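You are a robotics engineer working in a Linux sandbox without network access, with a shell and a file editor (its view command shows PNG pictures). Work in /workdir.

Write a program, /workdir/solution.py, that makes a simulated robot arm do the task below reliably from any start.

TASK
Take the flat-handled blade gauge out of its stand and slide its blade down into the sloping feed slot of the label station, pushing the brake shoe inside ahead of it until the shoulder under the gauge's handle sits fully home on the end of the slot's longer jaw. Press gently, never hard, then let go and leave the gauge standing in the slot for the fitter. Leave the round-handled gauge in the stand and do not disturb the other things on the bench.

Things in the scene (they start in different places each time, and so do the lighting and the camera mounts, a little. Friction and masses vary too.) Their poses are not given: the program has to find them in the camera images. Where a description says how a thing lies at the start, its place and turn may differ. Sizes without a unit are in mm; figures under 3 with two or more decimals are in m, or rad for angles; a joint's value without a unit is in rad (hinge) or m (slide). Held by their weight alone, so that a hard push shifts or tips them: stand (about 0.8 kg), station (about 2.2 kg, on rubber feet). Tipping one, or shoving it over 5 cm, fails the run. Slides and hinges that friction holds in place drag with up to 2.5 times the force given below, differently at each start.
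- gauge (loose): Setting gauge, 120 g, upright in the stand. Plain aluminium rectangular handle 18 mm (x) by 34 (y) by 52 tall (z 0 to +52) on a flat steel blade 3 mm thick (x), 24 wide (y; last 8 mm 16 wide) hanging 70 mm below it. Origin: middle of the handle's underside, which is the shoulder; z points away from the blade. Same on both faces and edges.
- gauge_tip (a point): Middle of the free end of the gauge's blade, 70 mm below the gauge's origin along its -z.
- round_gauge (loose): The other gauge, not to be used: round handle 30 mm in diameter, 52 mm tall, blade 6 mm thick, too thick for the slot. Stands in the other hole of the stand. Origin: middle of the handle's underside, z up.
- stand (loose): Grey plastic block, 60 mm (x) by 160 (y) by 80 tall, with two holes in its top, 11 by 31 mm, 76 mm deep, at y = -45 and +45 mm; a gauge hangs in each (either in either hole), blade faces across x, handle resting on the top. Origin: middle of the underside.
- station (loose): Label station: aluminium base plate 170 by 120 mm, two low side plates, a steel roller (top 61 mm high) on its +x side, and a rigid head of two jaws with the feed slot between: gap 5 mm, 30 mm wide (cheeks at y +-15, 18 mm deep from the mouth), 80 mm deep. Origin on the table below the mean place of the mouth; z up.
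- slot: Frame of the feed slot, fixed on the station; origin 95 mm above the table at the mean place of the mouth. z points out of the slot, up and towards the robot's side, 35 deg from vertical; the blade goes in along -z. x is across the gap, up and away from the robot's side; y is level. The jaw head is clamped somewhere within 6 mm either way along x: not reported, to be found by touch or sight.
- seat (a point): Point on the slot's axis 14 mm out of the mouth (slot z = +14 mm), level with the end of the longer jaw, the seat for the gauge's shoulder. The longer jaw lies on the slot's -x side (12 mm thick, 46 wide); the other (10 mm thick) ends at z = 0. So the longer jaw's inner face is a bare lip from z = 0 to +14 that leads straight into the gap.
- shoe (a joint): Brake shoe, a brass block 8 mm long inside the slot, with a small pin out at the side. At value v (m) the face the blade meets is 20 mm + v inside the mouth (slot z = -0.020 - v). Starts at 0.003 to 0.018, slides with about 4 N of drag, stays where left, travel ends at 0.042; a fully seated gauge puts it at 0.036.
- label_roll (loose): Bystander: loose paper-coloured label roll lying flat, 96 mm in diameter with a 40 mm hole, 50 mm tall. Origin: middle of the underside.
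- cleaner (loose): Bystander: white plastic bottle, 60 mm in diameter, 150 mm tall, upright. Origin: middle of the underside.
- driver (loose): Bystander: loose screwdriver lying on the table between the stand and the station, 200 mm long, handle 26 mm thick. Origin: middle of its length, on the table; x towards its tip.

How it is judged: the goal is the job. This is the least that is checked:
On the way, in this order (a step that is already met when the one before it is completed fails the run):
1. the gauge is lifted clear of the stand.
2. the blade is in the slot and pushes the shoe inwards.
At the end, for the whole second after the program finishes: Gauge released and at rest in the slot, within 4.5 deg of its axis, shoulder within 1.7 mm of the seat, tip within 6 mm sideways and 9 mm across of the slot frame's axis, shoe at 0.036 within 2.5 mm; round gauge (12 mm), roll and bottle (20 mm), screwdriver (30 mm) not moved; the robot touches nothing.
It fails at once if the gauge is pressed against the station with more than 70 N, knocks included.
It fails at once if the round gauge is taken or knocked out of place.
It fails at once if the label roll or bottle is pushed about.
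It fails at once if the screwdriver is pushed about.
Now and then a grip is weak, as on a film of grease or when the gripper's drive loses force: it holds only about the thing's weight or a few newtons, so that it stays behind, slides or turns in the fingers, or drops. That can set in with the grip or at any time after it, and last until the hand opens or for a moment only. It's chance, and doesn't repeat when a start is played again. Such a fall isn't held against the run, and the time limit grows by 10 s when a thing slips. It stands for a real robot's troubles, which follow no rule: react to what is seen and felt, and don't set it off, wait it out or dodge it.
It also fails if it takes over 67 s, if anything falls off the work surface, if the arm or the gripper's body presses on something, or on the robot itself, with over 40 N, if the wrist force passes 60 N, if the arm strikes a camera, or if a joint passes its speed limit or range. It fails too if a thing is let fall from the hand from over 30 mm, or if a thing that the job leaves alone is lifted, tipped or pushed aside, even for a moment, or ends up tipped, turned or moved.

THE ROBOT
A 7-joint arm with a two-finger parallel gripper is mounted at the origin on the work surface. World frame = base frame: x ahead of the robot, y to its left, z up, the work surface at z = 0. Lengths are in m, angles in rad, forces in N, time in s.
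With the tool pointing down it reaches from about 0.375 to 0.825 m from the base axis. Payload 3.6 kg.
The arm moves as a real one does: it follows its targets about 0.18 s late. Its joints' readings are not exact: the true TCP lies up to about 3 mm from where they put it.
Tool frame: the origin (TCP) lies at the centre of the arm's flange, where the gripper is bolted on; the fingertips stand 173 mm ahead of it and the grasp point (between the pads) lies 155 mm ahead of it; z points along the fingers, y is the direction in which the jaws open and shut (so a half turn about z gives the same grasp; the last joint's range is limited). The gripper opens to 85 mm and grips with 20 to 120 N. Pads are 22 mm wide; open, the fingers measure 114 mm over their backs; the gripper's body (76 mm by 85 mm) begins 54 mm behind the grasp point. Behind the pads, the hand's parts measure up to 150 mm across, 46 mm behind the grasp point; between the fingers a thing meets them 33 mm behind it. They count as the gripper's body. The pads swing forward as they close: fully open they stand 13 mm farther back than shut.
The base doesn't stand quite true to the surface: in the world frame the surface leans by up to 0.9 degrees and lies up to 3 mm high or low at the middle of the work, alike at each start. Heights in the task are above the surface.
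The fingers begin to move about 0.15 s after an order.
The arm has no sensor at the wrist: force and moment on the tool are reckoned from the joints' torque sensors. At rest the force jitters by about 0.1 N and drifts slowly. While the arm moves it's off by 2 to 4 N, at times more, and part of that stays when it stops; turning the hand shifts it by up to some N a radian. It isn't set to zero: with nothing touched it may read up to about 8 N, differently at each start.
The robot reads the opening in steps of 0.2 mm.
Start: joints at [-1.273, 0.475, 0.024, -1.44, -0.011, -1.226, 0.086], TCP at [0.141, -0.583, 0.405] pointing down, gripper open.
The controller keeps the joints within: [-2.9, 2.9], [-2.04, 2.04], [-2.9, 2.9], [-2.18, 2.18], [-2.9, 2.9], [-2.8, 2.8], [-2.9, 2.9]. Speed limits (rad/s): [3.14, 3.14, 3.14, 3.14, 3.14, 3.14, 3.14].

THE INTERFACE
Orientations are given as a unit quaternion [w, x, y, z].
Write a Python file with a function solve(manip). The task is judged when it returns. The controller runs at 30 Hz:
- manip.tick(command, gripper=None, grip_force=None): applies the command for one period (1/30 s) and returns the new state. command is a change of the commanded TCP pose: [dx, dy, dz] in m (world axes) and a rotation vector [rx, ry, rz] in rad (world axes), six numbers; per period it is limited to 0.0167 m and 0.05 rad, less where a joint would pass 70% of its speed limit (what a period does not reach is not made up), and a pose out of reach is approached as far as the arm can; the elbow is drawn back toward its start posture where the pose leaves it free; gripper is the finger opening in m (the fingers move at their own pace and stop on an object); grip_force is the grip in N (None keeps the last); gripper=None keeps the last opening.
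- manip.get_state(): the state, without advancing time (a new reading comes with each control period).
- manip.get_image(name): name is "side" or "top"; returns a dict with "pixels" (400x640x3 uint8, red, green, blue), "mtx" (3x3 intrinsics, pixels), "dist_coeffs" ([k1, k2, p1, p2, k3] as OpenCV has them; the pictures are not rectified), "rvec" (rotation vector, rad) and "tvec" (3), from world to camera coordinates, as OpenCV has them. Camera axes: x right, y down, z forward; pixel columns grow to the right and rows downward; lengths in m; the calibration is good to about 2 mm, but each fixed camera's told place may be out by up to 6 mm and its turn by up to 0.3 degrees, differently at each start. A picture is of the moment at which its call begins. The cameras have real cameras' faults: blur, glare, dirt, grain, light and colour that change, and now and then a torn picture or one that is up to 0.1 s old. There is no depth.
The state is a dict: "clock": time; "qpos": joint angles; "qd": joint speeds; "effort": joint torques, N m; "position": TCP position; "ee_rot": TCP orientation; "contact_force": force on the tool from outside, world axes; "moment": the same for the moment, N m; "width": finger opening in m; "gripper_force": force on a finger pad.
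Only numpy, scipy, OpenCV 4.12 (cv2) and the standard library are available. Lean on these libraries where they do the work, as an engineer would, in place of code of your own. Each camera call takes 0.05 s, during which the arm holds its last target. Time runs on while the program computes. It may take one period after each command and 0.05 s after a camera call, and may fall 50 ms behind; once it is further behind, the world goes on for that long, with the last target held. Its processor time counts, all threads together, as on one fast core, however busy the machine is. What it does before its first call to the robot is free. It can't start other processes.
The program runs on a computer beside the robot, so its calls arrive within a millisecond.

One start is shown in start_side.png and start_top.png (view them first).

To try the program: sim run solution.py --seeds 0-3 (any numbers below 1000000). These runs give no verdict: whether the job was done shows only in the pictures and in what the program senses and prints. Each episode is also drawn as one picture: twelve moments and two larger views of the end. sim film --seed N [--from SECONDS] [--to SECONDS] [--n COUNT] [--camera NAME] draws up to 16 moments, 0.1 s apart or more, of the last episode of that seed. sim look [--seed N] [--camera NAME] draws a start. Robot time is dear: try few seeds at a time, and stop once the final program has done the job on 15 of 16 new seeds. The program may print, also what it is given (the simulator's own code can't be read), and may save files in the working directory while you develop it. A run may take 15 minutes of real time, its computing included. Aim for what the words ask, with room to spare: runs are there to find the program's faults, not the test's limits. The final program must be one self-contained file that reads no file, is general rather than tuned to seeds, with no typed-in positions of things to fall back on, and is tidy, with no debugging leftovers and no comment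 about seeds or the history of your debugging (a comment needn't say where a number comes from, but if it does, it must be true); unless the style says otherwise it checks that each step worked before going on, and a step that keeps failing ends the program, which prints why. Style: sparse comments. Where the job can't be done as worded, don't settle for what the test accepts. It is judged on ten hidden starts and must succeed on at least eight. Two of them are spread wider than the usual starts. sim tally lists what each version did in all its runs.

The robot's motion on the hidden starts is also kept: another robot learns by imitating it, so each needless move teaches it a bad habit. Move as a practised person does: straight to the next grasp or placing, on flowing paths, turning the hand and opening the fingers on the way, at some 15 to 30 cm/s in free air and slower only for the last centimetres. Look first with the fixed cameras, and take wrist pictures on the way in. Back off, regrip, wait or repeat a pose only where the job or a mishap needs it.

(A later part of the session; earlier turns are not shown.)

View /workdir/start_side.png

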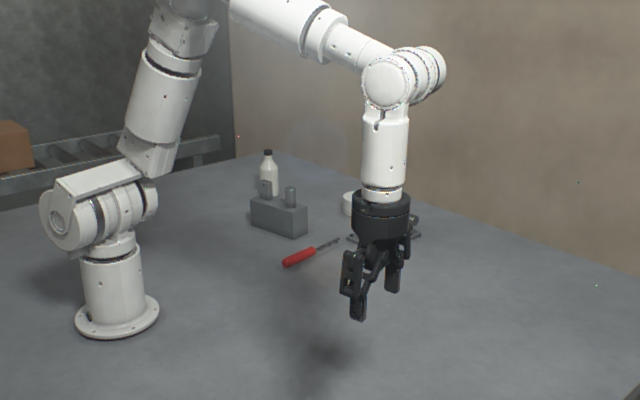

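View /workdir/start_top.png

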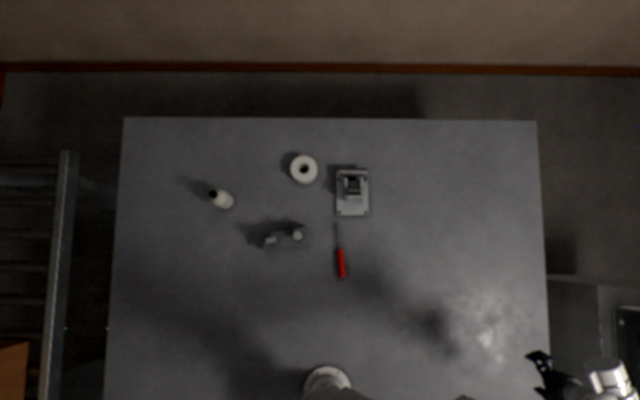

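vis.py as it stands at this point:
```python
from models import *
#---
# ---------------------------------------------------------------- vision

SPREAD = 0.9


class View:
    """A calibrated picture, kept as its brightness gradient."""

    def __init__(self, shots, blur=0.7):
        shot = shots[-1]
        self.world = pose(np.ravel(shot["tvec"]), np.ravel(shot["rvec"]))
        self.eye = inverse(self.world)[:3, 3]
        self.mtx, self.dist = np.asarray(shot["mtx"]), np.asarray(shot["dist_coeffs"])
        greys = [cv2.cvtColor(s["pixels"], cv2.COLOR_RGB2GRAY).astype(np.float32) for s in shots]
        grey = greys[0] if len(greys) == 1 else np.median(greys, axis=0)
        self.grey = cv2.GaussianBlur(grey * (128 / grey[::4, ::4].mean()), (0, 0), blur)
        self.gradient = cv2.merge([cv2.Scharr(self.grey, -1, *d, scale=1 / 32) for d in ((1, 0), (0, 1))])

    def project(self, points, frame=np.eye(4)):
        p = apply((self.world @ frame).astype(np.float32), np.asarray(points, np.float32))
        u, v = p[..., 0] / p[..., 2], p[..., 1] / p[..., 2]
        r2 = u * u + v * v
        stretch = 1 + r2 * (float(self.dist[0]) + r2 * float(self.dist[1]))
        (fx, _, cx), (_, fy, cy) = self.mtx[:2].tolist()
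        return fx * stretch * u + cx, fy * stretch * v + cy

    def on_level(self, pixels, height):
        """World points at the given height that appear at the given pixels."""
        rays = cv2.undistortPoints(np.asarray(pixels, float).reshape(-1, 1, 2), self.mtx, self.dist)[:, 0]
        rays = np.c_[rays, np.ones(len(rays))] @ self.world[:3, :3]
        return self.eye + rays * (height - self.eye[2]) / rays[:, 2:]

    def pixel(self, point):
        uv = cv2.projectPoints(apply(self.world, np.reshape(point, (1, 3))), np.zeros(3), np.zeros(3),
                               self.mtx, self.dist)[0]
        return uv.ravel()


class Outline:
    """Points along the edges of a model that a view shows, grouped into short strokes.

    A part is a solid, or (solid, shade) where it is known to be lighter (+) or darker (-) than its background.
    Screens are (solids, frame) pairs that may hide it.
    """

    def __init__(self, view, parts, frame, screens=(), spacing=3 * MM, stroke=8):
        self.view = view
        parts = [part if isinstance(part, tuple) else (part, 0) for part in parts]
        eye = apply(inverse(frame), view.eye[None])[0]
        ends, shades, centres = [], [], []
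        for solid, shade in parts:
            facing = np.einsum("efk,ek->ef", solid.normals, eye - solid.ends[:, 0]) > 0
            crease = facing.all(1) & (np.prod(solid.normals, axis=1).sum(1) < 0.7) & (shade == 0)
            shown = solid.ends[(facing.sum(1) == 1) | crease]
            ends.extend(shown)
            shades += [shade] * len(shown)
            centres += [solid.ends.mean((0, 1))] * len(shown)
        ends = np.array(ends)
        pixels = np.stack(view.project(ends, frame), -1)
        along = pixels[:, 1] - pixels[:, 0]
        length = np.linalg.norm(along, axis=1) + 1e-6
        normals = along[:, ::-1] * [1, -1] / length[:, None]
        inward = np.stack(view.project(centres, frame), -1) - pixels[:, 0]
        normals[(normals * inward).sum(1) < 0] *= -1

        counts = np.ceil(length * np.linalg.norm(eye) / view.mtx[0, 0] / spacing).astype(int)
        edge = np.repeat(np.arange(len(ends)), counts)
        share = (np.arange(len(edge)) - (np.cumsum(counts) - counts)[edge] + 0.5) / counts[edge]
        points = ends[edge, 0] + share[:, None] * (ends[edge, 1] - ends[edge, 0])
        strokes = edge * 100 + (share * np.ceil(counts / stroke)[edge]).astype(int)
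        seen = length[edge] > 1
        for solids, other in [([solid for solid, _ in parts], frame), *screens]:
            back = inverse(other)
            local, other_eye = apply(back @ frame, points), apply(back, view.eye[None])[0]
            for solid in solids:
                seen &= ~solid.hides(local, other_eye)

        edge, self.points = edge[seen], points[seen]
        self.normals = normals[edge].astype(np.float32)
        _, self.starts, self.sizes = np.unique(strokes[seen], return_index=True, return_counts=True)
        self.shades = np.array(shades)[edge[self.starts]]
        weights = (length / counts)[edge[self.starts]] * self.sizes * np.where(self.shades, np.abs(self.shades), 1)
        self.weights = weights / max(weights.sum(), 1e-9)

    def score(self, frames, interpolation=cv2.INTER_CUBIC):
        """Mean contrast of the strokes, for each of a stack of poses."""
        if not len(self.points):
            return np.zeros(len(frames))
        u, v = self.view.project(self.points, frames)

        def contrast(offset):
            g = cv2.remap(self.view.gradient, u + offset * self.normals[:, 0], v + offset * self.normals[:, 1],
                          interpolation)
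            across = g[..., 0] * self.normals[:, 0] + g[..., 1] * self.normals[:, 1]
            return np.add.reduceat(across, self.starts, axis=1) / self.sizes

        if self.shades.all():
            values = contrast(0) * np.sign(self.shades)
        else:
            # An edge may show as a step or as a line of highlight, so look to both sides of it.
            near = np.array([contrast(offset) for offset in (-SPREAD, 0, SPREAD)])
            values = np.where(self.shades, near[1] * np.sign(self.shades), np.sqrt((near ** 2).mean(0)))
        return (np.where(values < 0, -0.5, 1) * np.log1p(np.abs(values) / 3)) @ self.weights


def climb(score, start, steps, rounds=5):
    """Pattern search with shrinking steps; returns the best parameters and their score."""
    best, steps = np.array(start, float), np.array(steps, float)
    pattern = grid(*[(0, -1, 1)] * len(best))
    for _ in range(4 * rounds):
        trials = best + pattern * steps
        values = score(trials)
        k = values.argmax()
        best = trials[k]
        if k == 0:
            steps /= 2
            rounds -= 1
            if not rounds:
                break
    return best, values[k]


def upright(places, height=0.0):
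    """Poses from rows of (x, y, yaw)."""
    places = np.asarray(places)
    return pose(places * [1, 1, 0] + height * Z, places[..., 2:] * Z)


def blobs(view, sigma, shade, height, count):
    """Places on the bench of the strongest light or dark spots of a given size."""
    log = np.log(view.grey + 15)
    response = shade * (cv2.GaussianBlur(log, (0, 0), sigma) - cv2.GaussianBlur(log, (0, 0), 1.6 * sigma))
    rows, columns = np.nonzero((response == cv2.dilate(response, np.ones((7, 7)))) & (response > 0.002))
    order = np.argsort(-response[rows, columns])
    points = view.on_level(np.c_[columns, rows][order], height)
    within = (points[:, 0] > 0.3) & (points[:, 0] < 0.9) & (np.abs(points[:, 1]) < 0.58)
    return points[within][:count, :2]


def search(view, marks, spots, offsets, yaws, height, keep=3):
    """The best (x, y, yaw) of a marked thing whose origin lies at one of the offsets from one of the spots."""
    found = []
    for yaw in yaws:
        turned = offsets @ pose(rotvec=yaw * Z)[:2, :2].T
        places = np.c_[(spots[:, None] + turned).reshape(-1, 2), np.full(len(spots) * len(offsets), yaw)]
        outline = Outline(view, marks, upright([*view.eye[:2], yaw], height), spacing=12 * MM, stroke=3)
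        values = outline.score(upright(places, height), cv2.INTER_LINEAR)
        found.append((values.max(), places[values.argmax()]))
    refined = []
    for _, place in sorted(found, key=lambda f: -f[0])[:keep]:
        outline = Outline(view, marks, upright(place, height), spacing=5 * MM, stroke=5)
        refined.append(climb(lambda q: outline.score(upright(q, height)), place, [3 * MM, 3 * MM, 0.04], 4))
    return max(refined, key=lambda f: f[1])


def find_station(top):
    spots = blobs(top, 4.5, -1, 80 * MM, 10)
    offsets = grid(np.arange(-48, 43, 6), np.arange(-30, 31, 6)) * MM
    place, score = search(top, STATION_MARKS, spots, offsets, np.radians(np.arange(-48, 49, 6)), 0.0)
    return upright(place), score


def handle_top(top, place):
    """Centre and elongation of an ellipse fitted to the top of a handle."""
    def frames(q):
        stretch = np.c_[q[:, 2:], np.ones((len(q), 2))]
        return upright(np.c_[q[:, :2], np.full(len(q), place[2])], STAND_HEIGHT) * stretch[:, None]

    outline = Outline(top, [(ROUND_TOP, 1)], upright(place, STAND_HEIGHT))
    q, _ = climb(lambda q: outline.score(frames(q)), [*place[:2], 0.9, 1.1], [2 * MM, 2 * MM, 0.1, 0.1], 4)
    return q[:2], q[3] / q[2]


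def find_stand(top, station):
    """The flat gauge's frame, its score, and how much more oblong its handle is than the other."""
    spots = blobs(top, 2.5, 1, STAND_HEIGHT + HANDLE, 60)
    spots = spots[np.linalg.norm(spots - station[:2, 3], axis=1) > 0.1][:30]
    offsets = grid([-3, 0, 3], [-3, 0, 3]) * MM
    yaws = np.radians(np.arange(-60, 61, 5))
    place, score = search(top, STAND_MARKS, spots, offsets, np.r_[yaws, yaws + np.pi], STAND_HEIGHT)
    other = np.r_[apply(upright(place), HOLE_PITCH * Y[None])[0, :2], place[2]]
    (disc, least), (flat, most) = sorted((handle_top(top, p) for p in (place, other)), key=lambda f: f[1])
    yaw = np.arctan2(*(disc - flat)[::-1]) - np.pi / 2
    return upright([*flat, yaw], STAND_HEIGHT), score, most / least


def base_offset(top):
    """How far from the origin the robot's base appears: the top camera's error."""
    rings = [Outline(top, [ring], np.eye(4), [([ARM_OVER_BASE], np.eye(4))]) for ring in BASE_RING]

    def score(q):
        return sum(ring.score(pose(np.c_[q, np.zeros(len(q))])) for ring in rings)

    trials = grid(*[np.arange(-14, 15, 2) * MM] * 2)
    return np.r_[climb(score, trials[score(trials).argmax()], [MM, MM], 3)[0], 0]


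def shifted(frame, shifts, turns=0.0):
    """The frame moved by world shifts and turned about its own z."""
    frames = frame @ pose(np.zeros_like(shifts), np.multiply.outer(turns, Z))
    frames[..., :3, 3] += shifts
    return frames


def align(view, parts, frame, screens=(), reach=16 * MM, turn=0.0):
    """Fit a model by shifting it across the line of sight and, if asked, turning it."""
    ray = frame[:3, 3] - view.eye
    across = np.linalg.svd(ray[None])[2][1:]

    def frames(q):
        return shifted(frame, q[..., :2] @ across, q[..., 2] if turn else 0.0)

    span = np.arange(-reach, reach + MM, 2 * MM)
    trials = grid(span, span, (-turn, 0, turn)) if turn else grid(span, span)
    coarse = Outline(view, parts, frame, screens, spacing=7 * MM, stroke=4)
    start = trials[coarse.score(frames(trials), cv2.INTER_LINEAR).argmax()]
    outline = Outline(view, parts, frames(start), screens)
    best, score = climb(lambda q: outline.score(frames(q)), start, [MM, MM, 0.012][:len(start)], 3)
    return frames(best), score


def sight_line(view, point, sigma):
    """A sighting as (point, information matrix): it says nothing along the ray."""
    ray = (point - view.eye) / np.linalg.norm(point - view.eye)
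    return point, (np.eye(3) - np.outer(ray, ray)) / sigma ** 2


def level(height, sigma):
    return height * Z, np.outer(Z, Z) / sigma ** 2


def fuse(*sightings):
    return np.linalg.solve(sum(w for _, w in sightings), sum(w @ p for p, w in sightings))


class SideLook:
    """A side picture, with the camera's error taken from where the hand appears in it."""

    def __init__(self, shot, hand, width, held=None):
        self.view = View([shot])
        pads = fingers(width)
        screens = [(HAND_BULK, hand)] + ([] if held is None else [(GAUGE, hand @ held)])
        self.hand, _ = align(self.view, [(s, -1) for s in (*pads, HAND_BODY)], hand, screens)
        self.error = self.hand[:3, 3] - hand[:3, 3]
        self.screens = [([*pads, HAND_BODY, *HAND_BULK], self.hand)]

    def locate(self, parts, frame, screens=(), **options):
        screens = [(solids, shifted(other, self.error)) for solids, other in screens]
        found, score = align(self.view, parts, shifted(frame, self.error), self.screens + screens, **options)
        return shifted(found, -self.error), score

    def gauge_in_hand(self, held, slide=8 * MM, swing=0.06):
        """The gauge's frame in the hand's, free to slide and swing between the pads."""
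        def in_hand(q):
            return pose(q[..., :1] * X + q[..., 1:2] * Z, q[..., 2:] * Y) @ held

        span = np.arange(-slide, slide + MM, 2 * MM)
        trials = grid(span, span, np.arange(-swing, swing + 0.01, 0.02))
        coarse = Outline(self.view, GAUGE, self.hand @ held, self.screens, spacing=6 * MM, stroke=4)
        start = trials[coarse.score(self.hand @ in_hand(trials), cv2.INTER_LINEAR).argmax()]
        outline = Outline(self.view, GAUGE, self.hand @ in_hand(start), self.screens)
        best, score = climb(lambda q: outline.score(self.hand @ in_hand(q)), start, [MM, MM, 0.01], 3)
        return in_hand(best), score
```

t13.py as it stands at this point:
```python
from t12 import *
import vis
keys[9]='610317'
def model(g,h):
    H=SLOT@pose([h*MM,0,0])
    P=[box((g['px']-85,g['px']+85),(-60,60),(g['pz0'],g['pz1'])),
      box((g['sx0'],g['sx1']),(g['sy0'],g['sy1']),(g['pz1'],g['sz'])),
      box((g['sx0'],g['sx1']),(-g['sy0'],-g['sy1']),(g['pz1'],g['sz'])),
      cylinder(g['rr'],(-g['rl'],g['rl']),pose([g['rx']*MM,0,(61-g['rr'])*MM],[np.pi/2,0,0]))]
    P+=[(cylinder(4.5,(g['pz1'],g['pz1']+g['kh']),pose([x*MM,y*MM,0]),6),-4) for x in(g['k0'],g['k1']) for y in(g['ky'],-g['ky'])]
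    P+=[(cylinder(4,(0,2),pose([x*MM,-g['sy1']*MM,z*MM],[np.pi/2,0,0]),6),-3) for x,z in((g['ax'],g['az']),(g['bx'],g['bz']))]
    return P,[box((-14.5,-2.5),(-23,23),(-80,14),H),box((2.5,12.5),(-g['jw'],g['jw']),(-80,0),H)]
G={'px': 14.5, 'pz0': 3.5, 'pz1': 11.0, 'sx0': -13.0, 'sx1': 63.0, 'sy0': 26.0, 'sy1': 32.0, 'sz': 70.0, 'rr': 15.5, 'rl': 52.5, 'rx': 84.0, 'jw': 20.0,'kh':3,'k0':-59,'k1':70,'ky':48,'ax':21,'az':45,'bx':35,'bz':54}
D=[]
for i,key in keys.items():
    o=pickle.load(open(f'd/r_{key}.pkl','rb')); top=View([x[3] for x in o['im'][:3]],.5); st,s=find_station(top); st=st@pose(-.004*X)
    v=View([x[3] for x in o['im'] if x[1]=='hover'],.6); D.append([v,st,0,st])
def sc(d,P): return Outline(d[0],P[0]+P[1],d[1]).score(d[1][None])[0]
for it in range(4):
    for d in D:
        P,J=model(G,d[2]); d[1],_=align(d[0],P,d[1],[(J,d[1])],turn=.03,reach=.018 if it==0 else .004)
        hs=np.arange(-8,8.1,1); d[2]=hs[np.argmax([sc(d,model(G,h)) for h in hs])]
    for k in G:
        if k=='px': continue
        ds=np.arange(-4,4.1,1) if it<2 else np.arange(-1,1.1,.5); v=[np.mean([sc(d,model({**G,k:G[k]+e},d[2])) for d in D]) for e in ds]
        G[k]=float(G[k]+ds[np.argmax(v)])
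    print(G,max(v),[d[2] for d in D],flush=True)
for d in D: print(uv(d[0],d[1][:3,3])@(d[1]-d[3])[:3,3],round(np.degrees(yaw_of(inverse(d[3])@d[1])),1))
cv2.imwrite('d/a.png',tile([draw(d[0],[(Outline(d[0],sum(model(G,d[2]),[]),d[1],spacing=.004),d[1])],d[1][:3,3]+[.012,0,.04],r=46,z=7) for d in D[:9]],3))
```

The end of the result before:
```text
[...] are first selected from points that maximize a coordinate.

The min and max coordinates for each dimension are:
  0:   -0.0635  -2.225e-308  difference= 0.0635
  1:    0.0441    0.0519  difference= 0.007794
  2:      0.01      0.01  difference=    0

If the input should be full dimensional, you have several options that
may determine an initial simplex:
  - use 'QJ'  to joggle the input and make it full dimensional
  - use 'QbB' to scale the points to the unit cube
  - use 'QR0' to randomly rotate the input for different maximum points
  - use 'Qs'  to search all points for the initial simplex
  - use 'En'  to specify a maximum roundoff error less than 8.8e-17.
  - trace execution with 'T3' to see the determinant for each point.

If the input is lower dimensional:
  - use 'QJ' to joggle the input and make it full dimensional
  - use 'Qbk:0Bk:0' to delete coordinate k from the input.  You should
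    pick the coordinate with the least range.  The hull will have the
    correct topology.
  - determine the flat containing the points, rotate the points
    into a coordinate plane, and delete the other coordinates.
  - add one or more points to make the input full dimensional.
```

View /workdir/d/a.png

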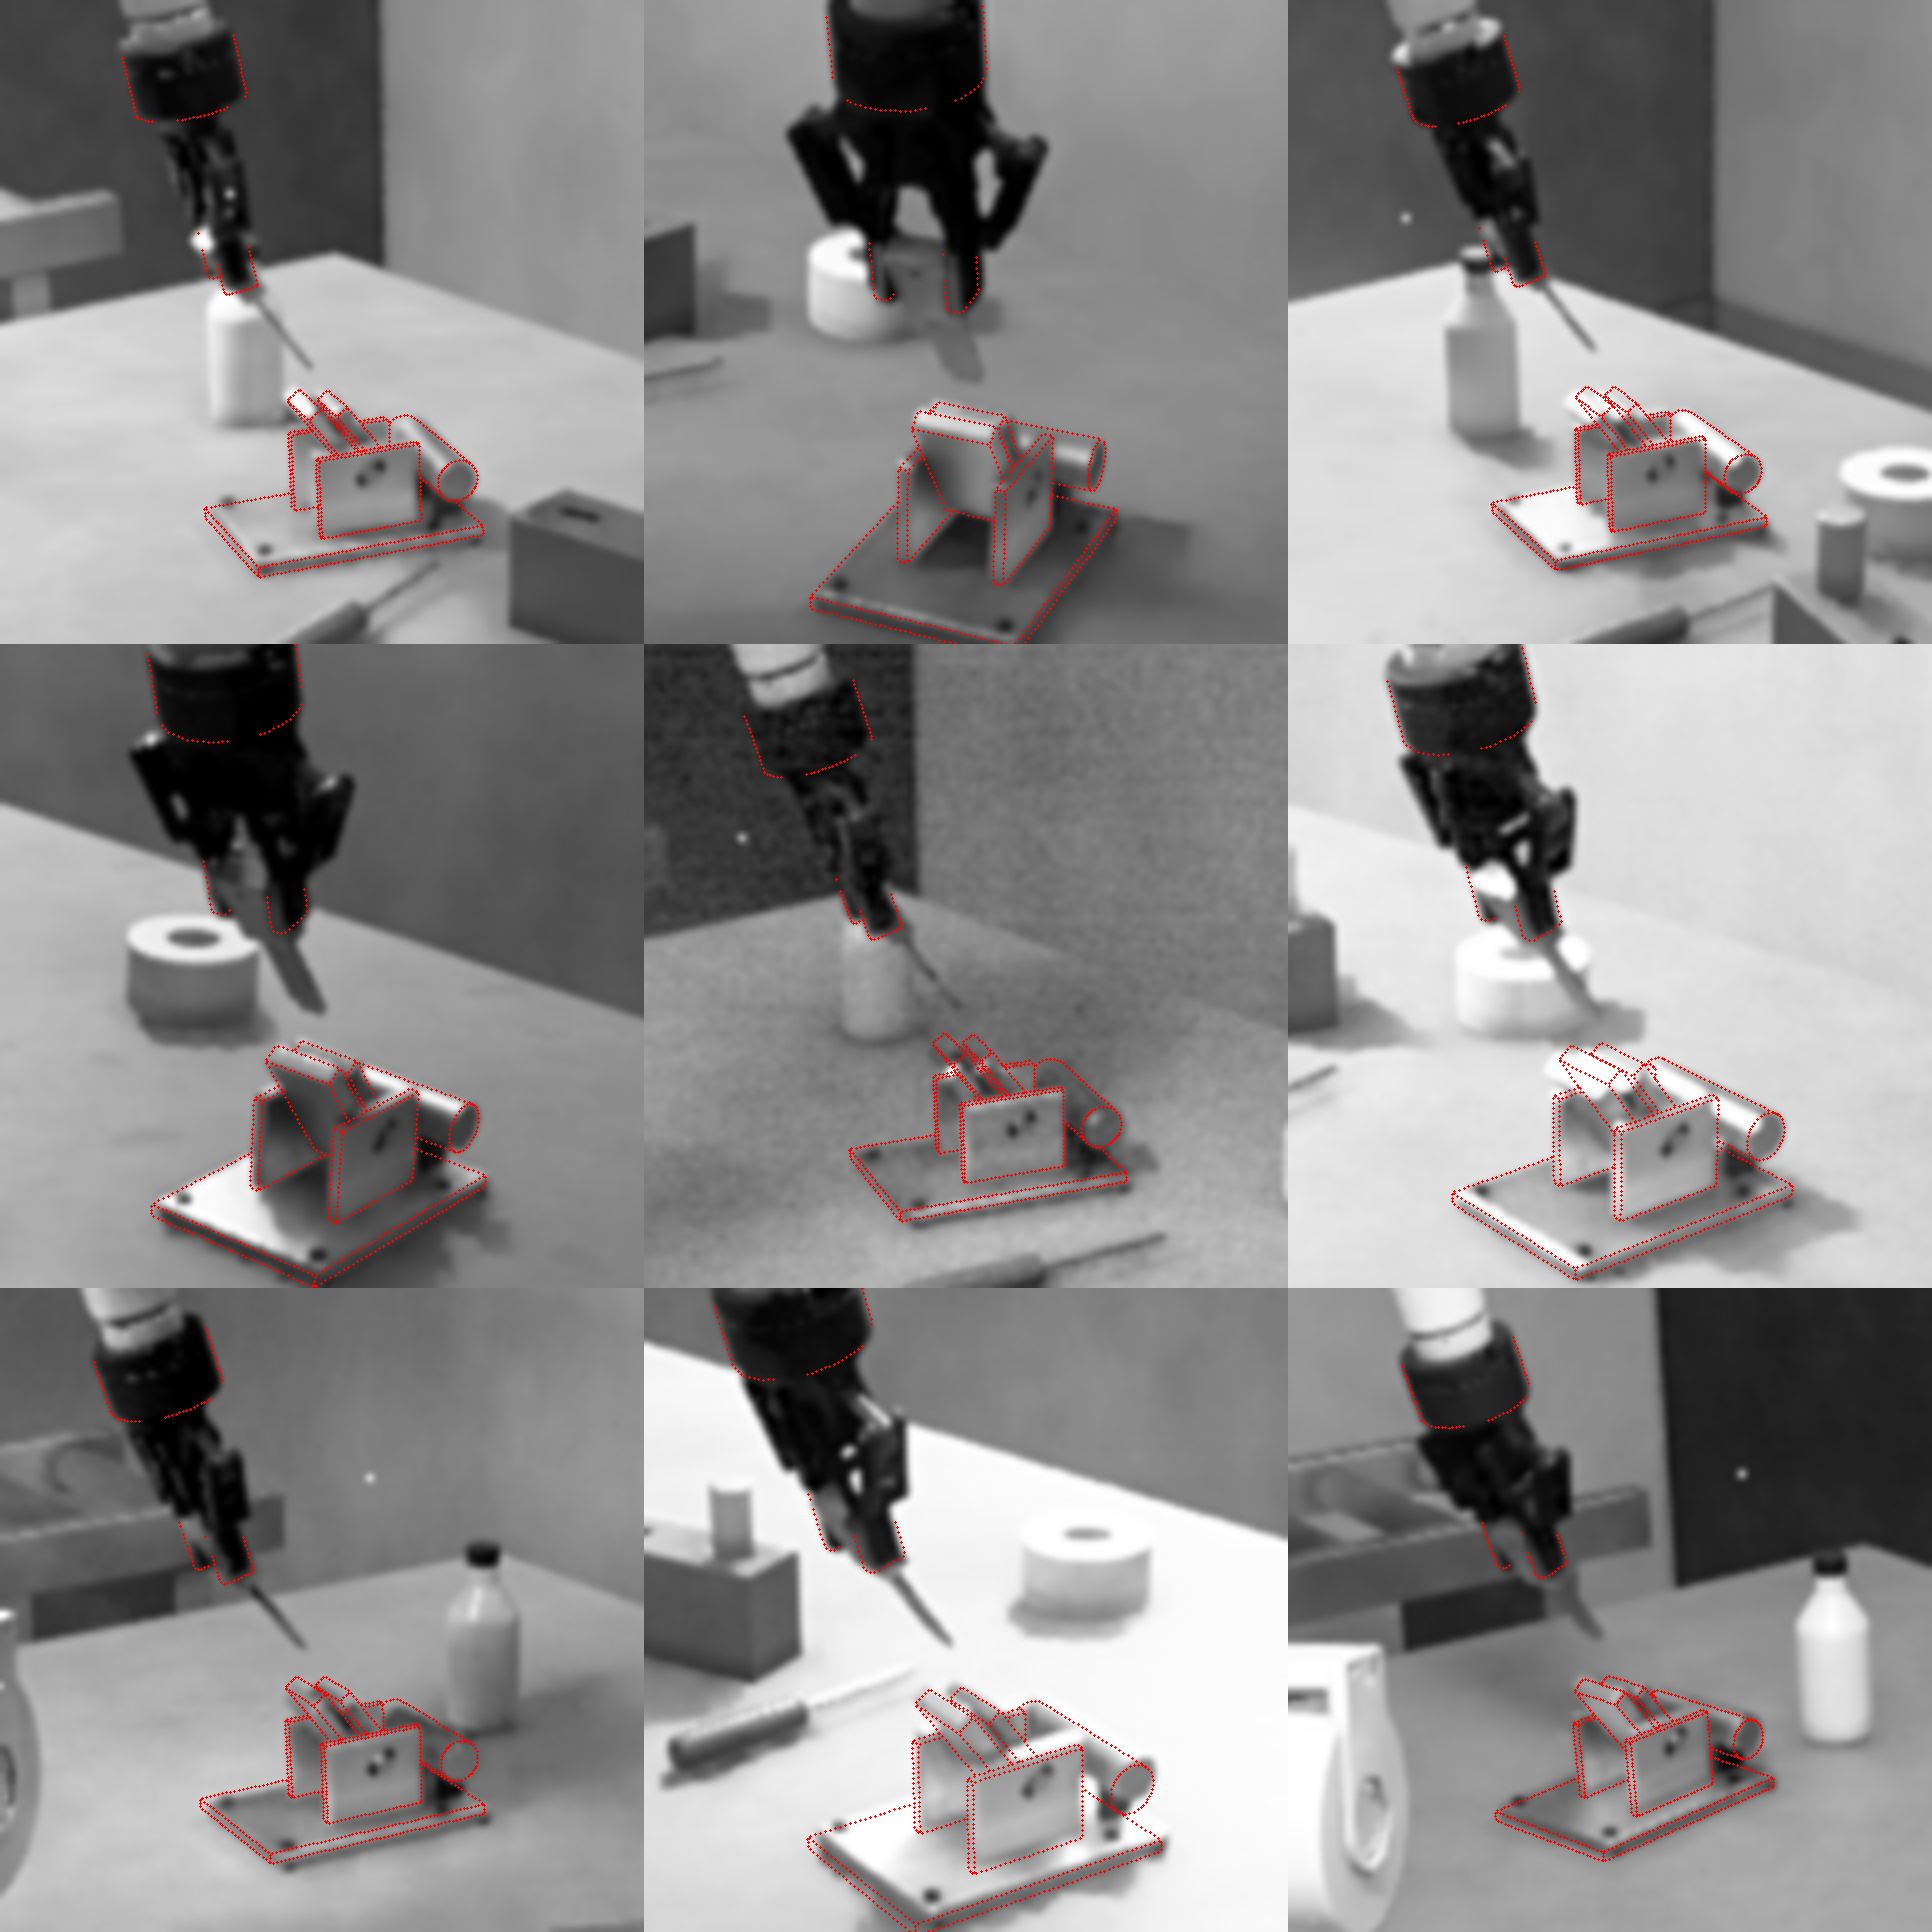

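```bash
cd /workdir; sed -i "s/if k=='px'/if k in('px','kh')/" t13.py; sed -i 's/seen = length\[edge\] > 1$/seen = length[edge] > 0.5/' vis.py; time python t13.py 2>&1 | tail -20
```

View /workdir/d/a.png

```text
  2:      0.01      0.01  difference=    0

If the input should be full dimensional, you have several options that
may determine an initial simplex:
  - use 'QJ'  to joggle the input and make it full dimensional
  - use 'QbB' to scale the points to the unit cube
  - use 'QR0' to randomly rotate the input for different maximum points
  - use 'Qs'  to search all points for the initial simplex
  - use 'En'  to specify a maximum roundoff error less than 1.4e-16.
  - trace execution with 'T3' to see the determinant for each point.

If the input is lower dimensional:
  - use 'QJ' to joggle the input and make it full dimensional
  - use 'Qbk:0Bk:0' to delete coordinate k from the input.  You should
    pick the coordinate with the least range.  The hull will have the
    correct topology.
  - determine the flat containing the points, rotate the points
    into a coordinate plane, and delete the other coordinates.
  - add one or more points to make the input full dimensional.


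real	0m42.966s
user	0m42.429s
sys	0m0.292s
```

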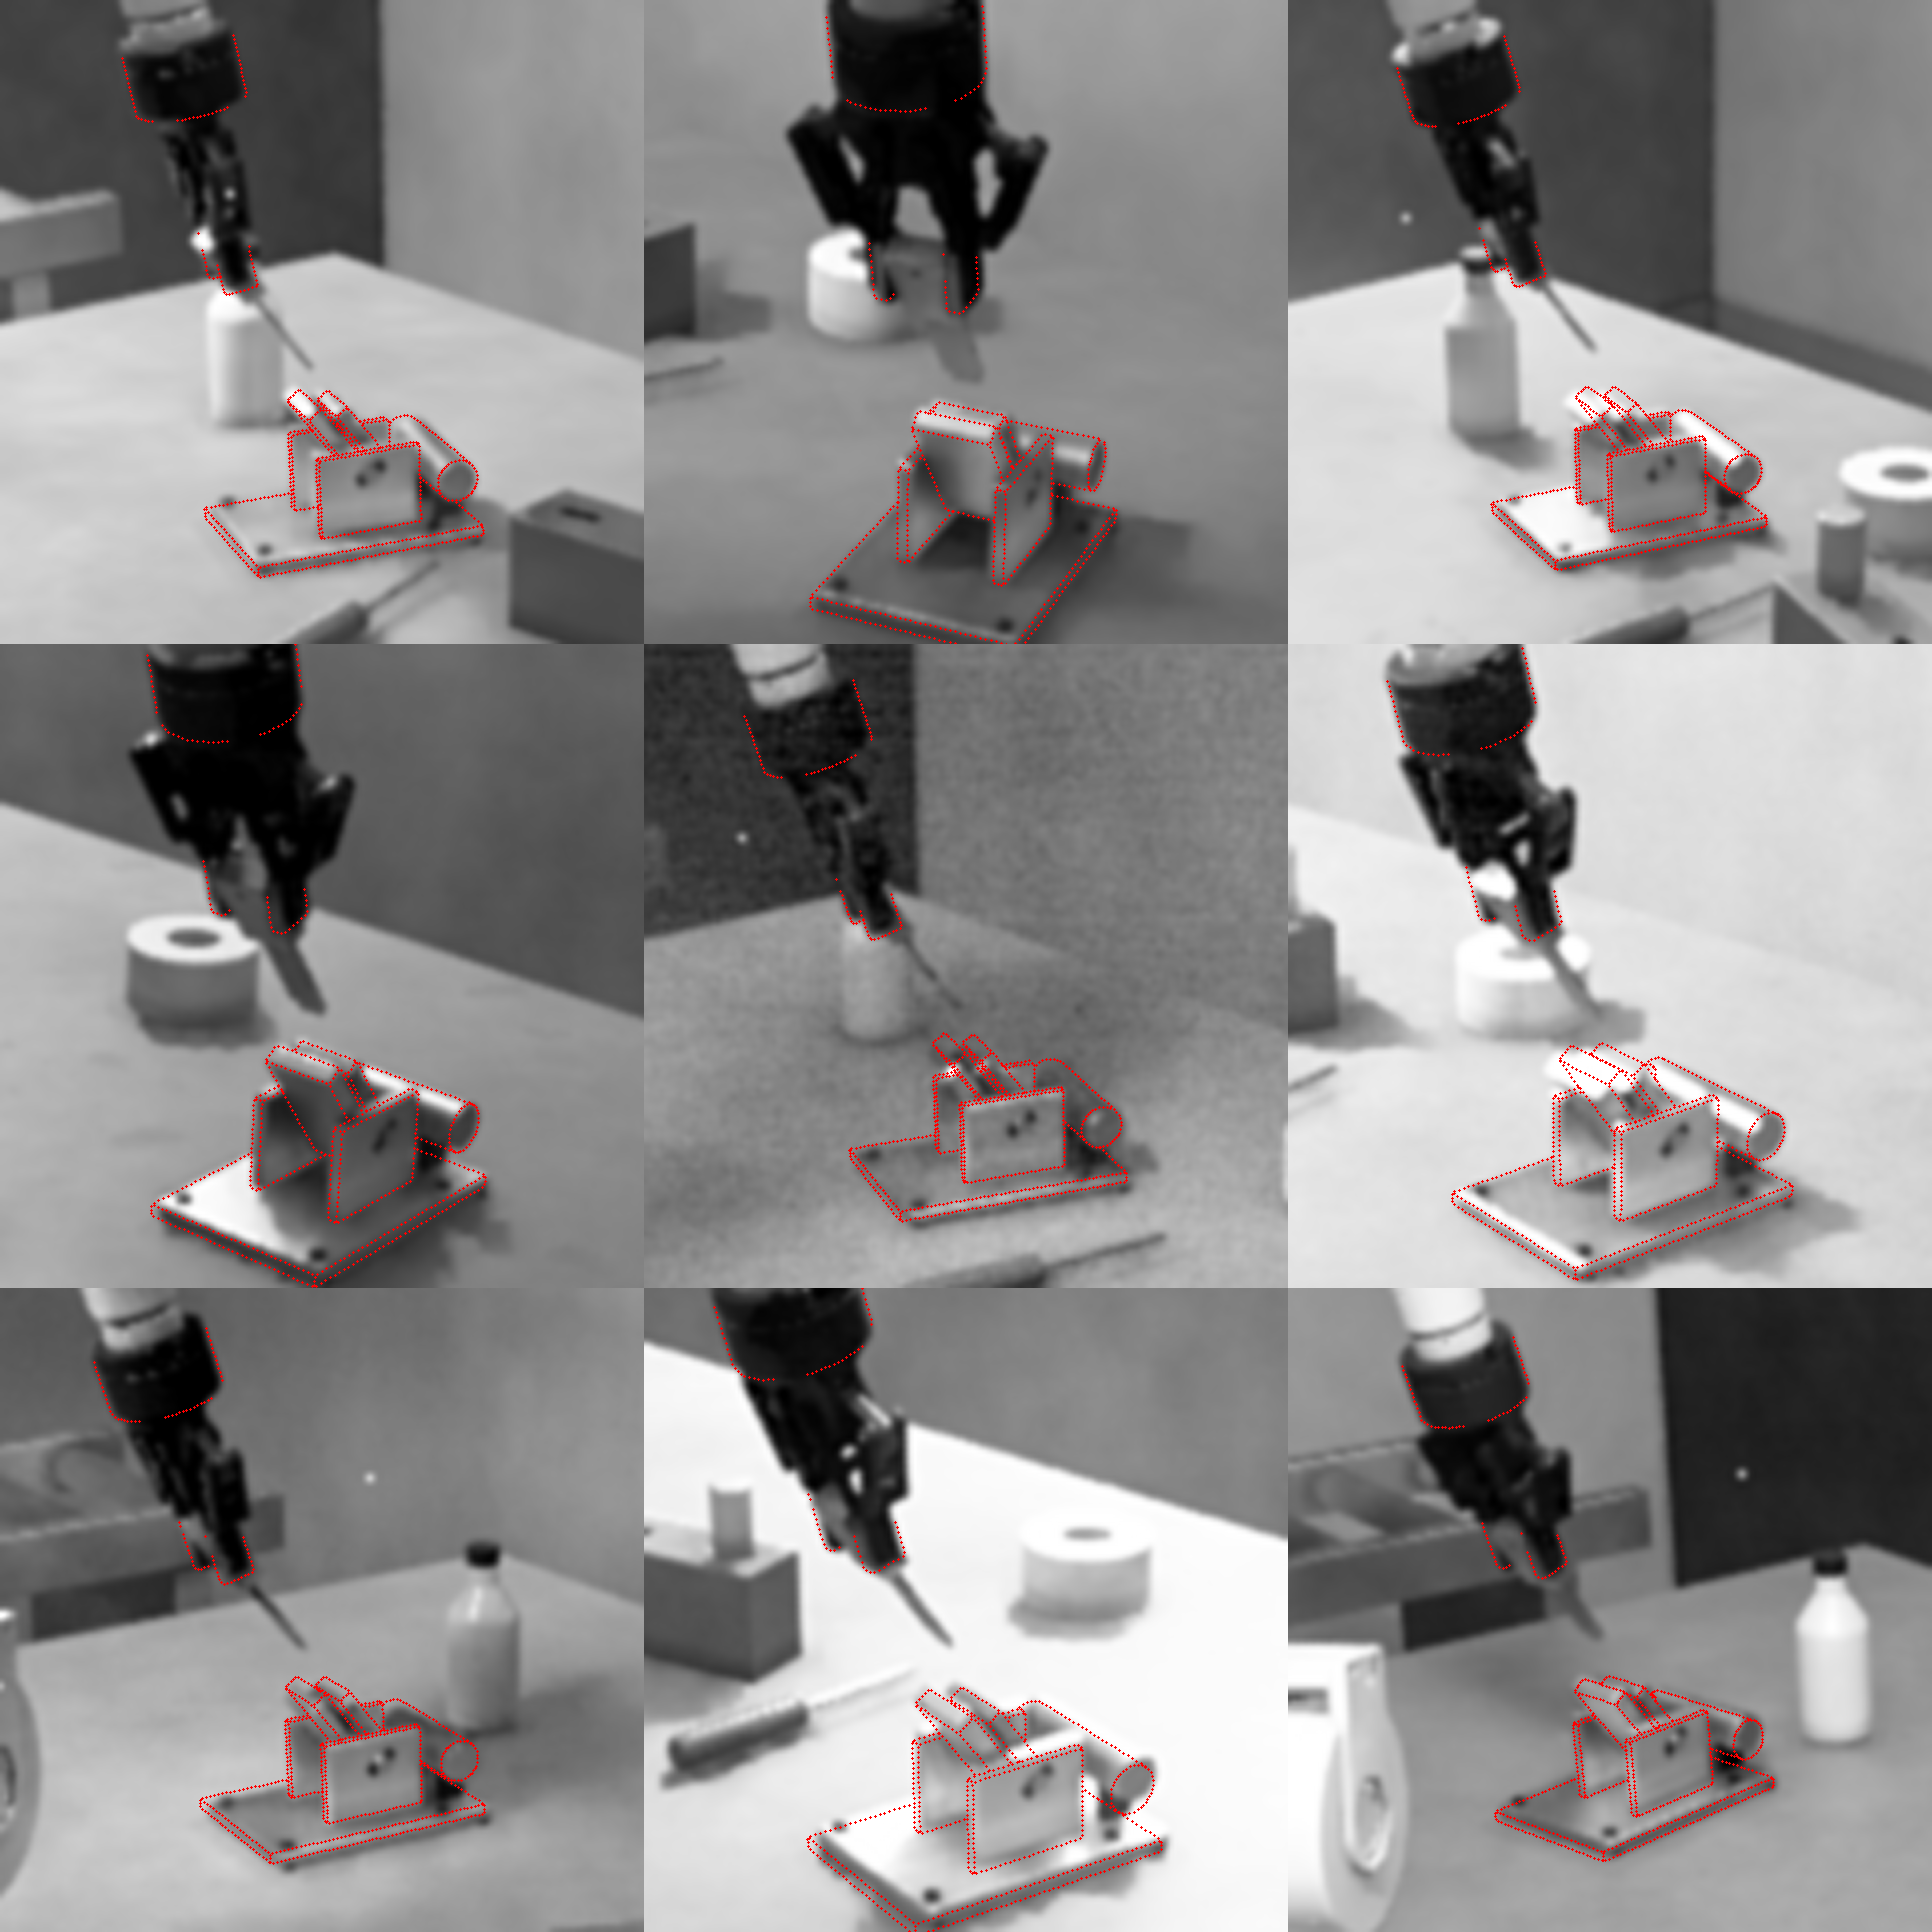

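```bash
cd /workdir; sed -i "s/if k in('px','kh')/if k in('px','kh','pz0','pz1','sy0')/; s/    H=SLOT@pose(\[h\*MM,0,0\])/    H=SLOT@pose([h*MM,0,0]); g={**g,'sy0':g['sy1']-6}/" t13.py; rm d/a.png; python t13.py 2>&1 | tail -20
```

```text
{'px': 14.5, 'pz0': 3.5, 'pz1': 11.0, 'sx0': -14.0, 'sx1': 61.0, 'sy0': 26.0, 'sy1': 30.0, 'sz': 70.0, 'rr': 15.5, 'rl': 51.5, 'rx': 81.0, 'jw': 22.0, 'kh': 3, 'k0': -57.0, 'k1': 68.0, 'ky': 49.0, 'ax': 22.0, 'az': 46.0, 'bx': 36.0, 'bz': 56.0} 1.6141457264963688 [np.float64(0.0), np.float64(3.0), np.float64(-5.0), np.float64(0.0), np.float64(-7.0), np.float64(6.0), np.float64(-4.0), np.float64(-3.0), np.float64(-1.0), np.float64(-7.0)]
{'px': 14.5, 'pz0': 3.5, 'pz1': 11.0, 'sx0': -15.0, 'sx1': 61.0, 'sy0': 26.0, 'sy1': 30.0, 'sz': 70.0, 'rr': 15.5, 'rl': 52.5, 'rx': 80.0, 'jw': 22.0, 'kh': 3, 'k0': -57.0, 'k1': 68.0, 'ky': 49.0, 'ax': 22.0, 'az': 47.0, 'bx': 36.0, 'bz': 56.0} 1.6269861264792838 [np.float64(-1.0), np.float64(3.0), np.float64(-5.0), np.float64(1.0), np.float64(-8.0), np.float64(6.0), np.float64(-4.0), np.float64(-2.0), np.float64(0.0), np.float64(-7.0)]
{'px': 14.5, 'pz0': 3.5, 'pz1': 11.0, 'sx0': -14.5, 'sx1': 60.5, 'sy0': 26.0, 'sy1': 30.0, 'sz': 70.5, 'rr': 15.0, 'rl': 52.5, 'rx': 80.0, 'jw': 21.5, 'kh': 3, 'k0': -57.0, 'k1': 67.5, 'ky': 49.5, 'ax': 22.0, 'az': 47.0, 'bx': 35.5, 'bz': 56.5} 1.6298163110641783 [np.float64(1.0), np.float64(3.0), np.float64(-5.0), np.float64(0.0), np.float64(-8.0), np.float64(6.0), np.float64(-4.0), np.float64(-2.0), np.float64(0.0), np.float64(-7.0)]
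{'px': 14.5, 'pz0': 3.5, 'pz1': 11.0, 'sx0': -14.5, 'sx1': 60.5, 'sy0': 26.0, 'sy1': 30.0, 'sz': 70.5, 'rr': 15.0, 'rl': 52.5, 'rx': 80.0, 'jw': 21.5, 'kh': 3, 'k0': -57.0, 'k1': 67.5, 'ky': 49.5, 'ax': 22.0, 'az': 47.0, 'bx': 35.0, 'bz': 57.0} 1.6297383775622776 [np.float64(-1.0), np.float64(3.0), np.float64(-5.0), np.float64(0.0), np.float64(-8.0), np.float64(6.0), np.float64(-4.0), np.float64(-2.0), np.float64(0.0), np.float64(-7.0)]
[-2.  -1.1] -0.7
[12.6 -3.2] -0.5
[-6.3  8.1] -0.3
[-2.7  1.8] -1.4
[-1.2  2.6] 0.5
[-0.3  7.7] -0.5
[ 4.3 11.1] -1.2
[-9.   6.6] -0.7
[ 2.4 -1.6] -0.9
[-8.6 -1.7] 0.2
```

View /workdir/d/a.png

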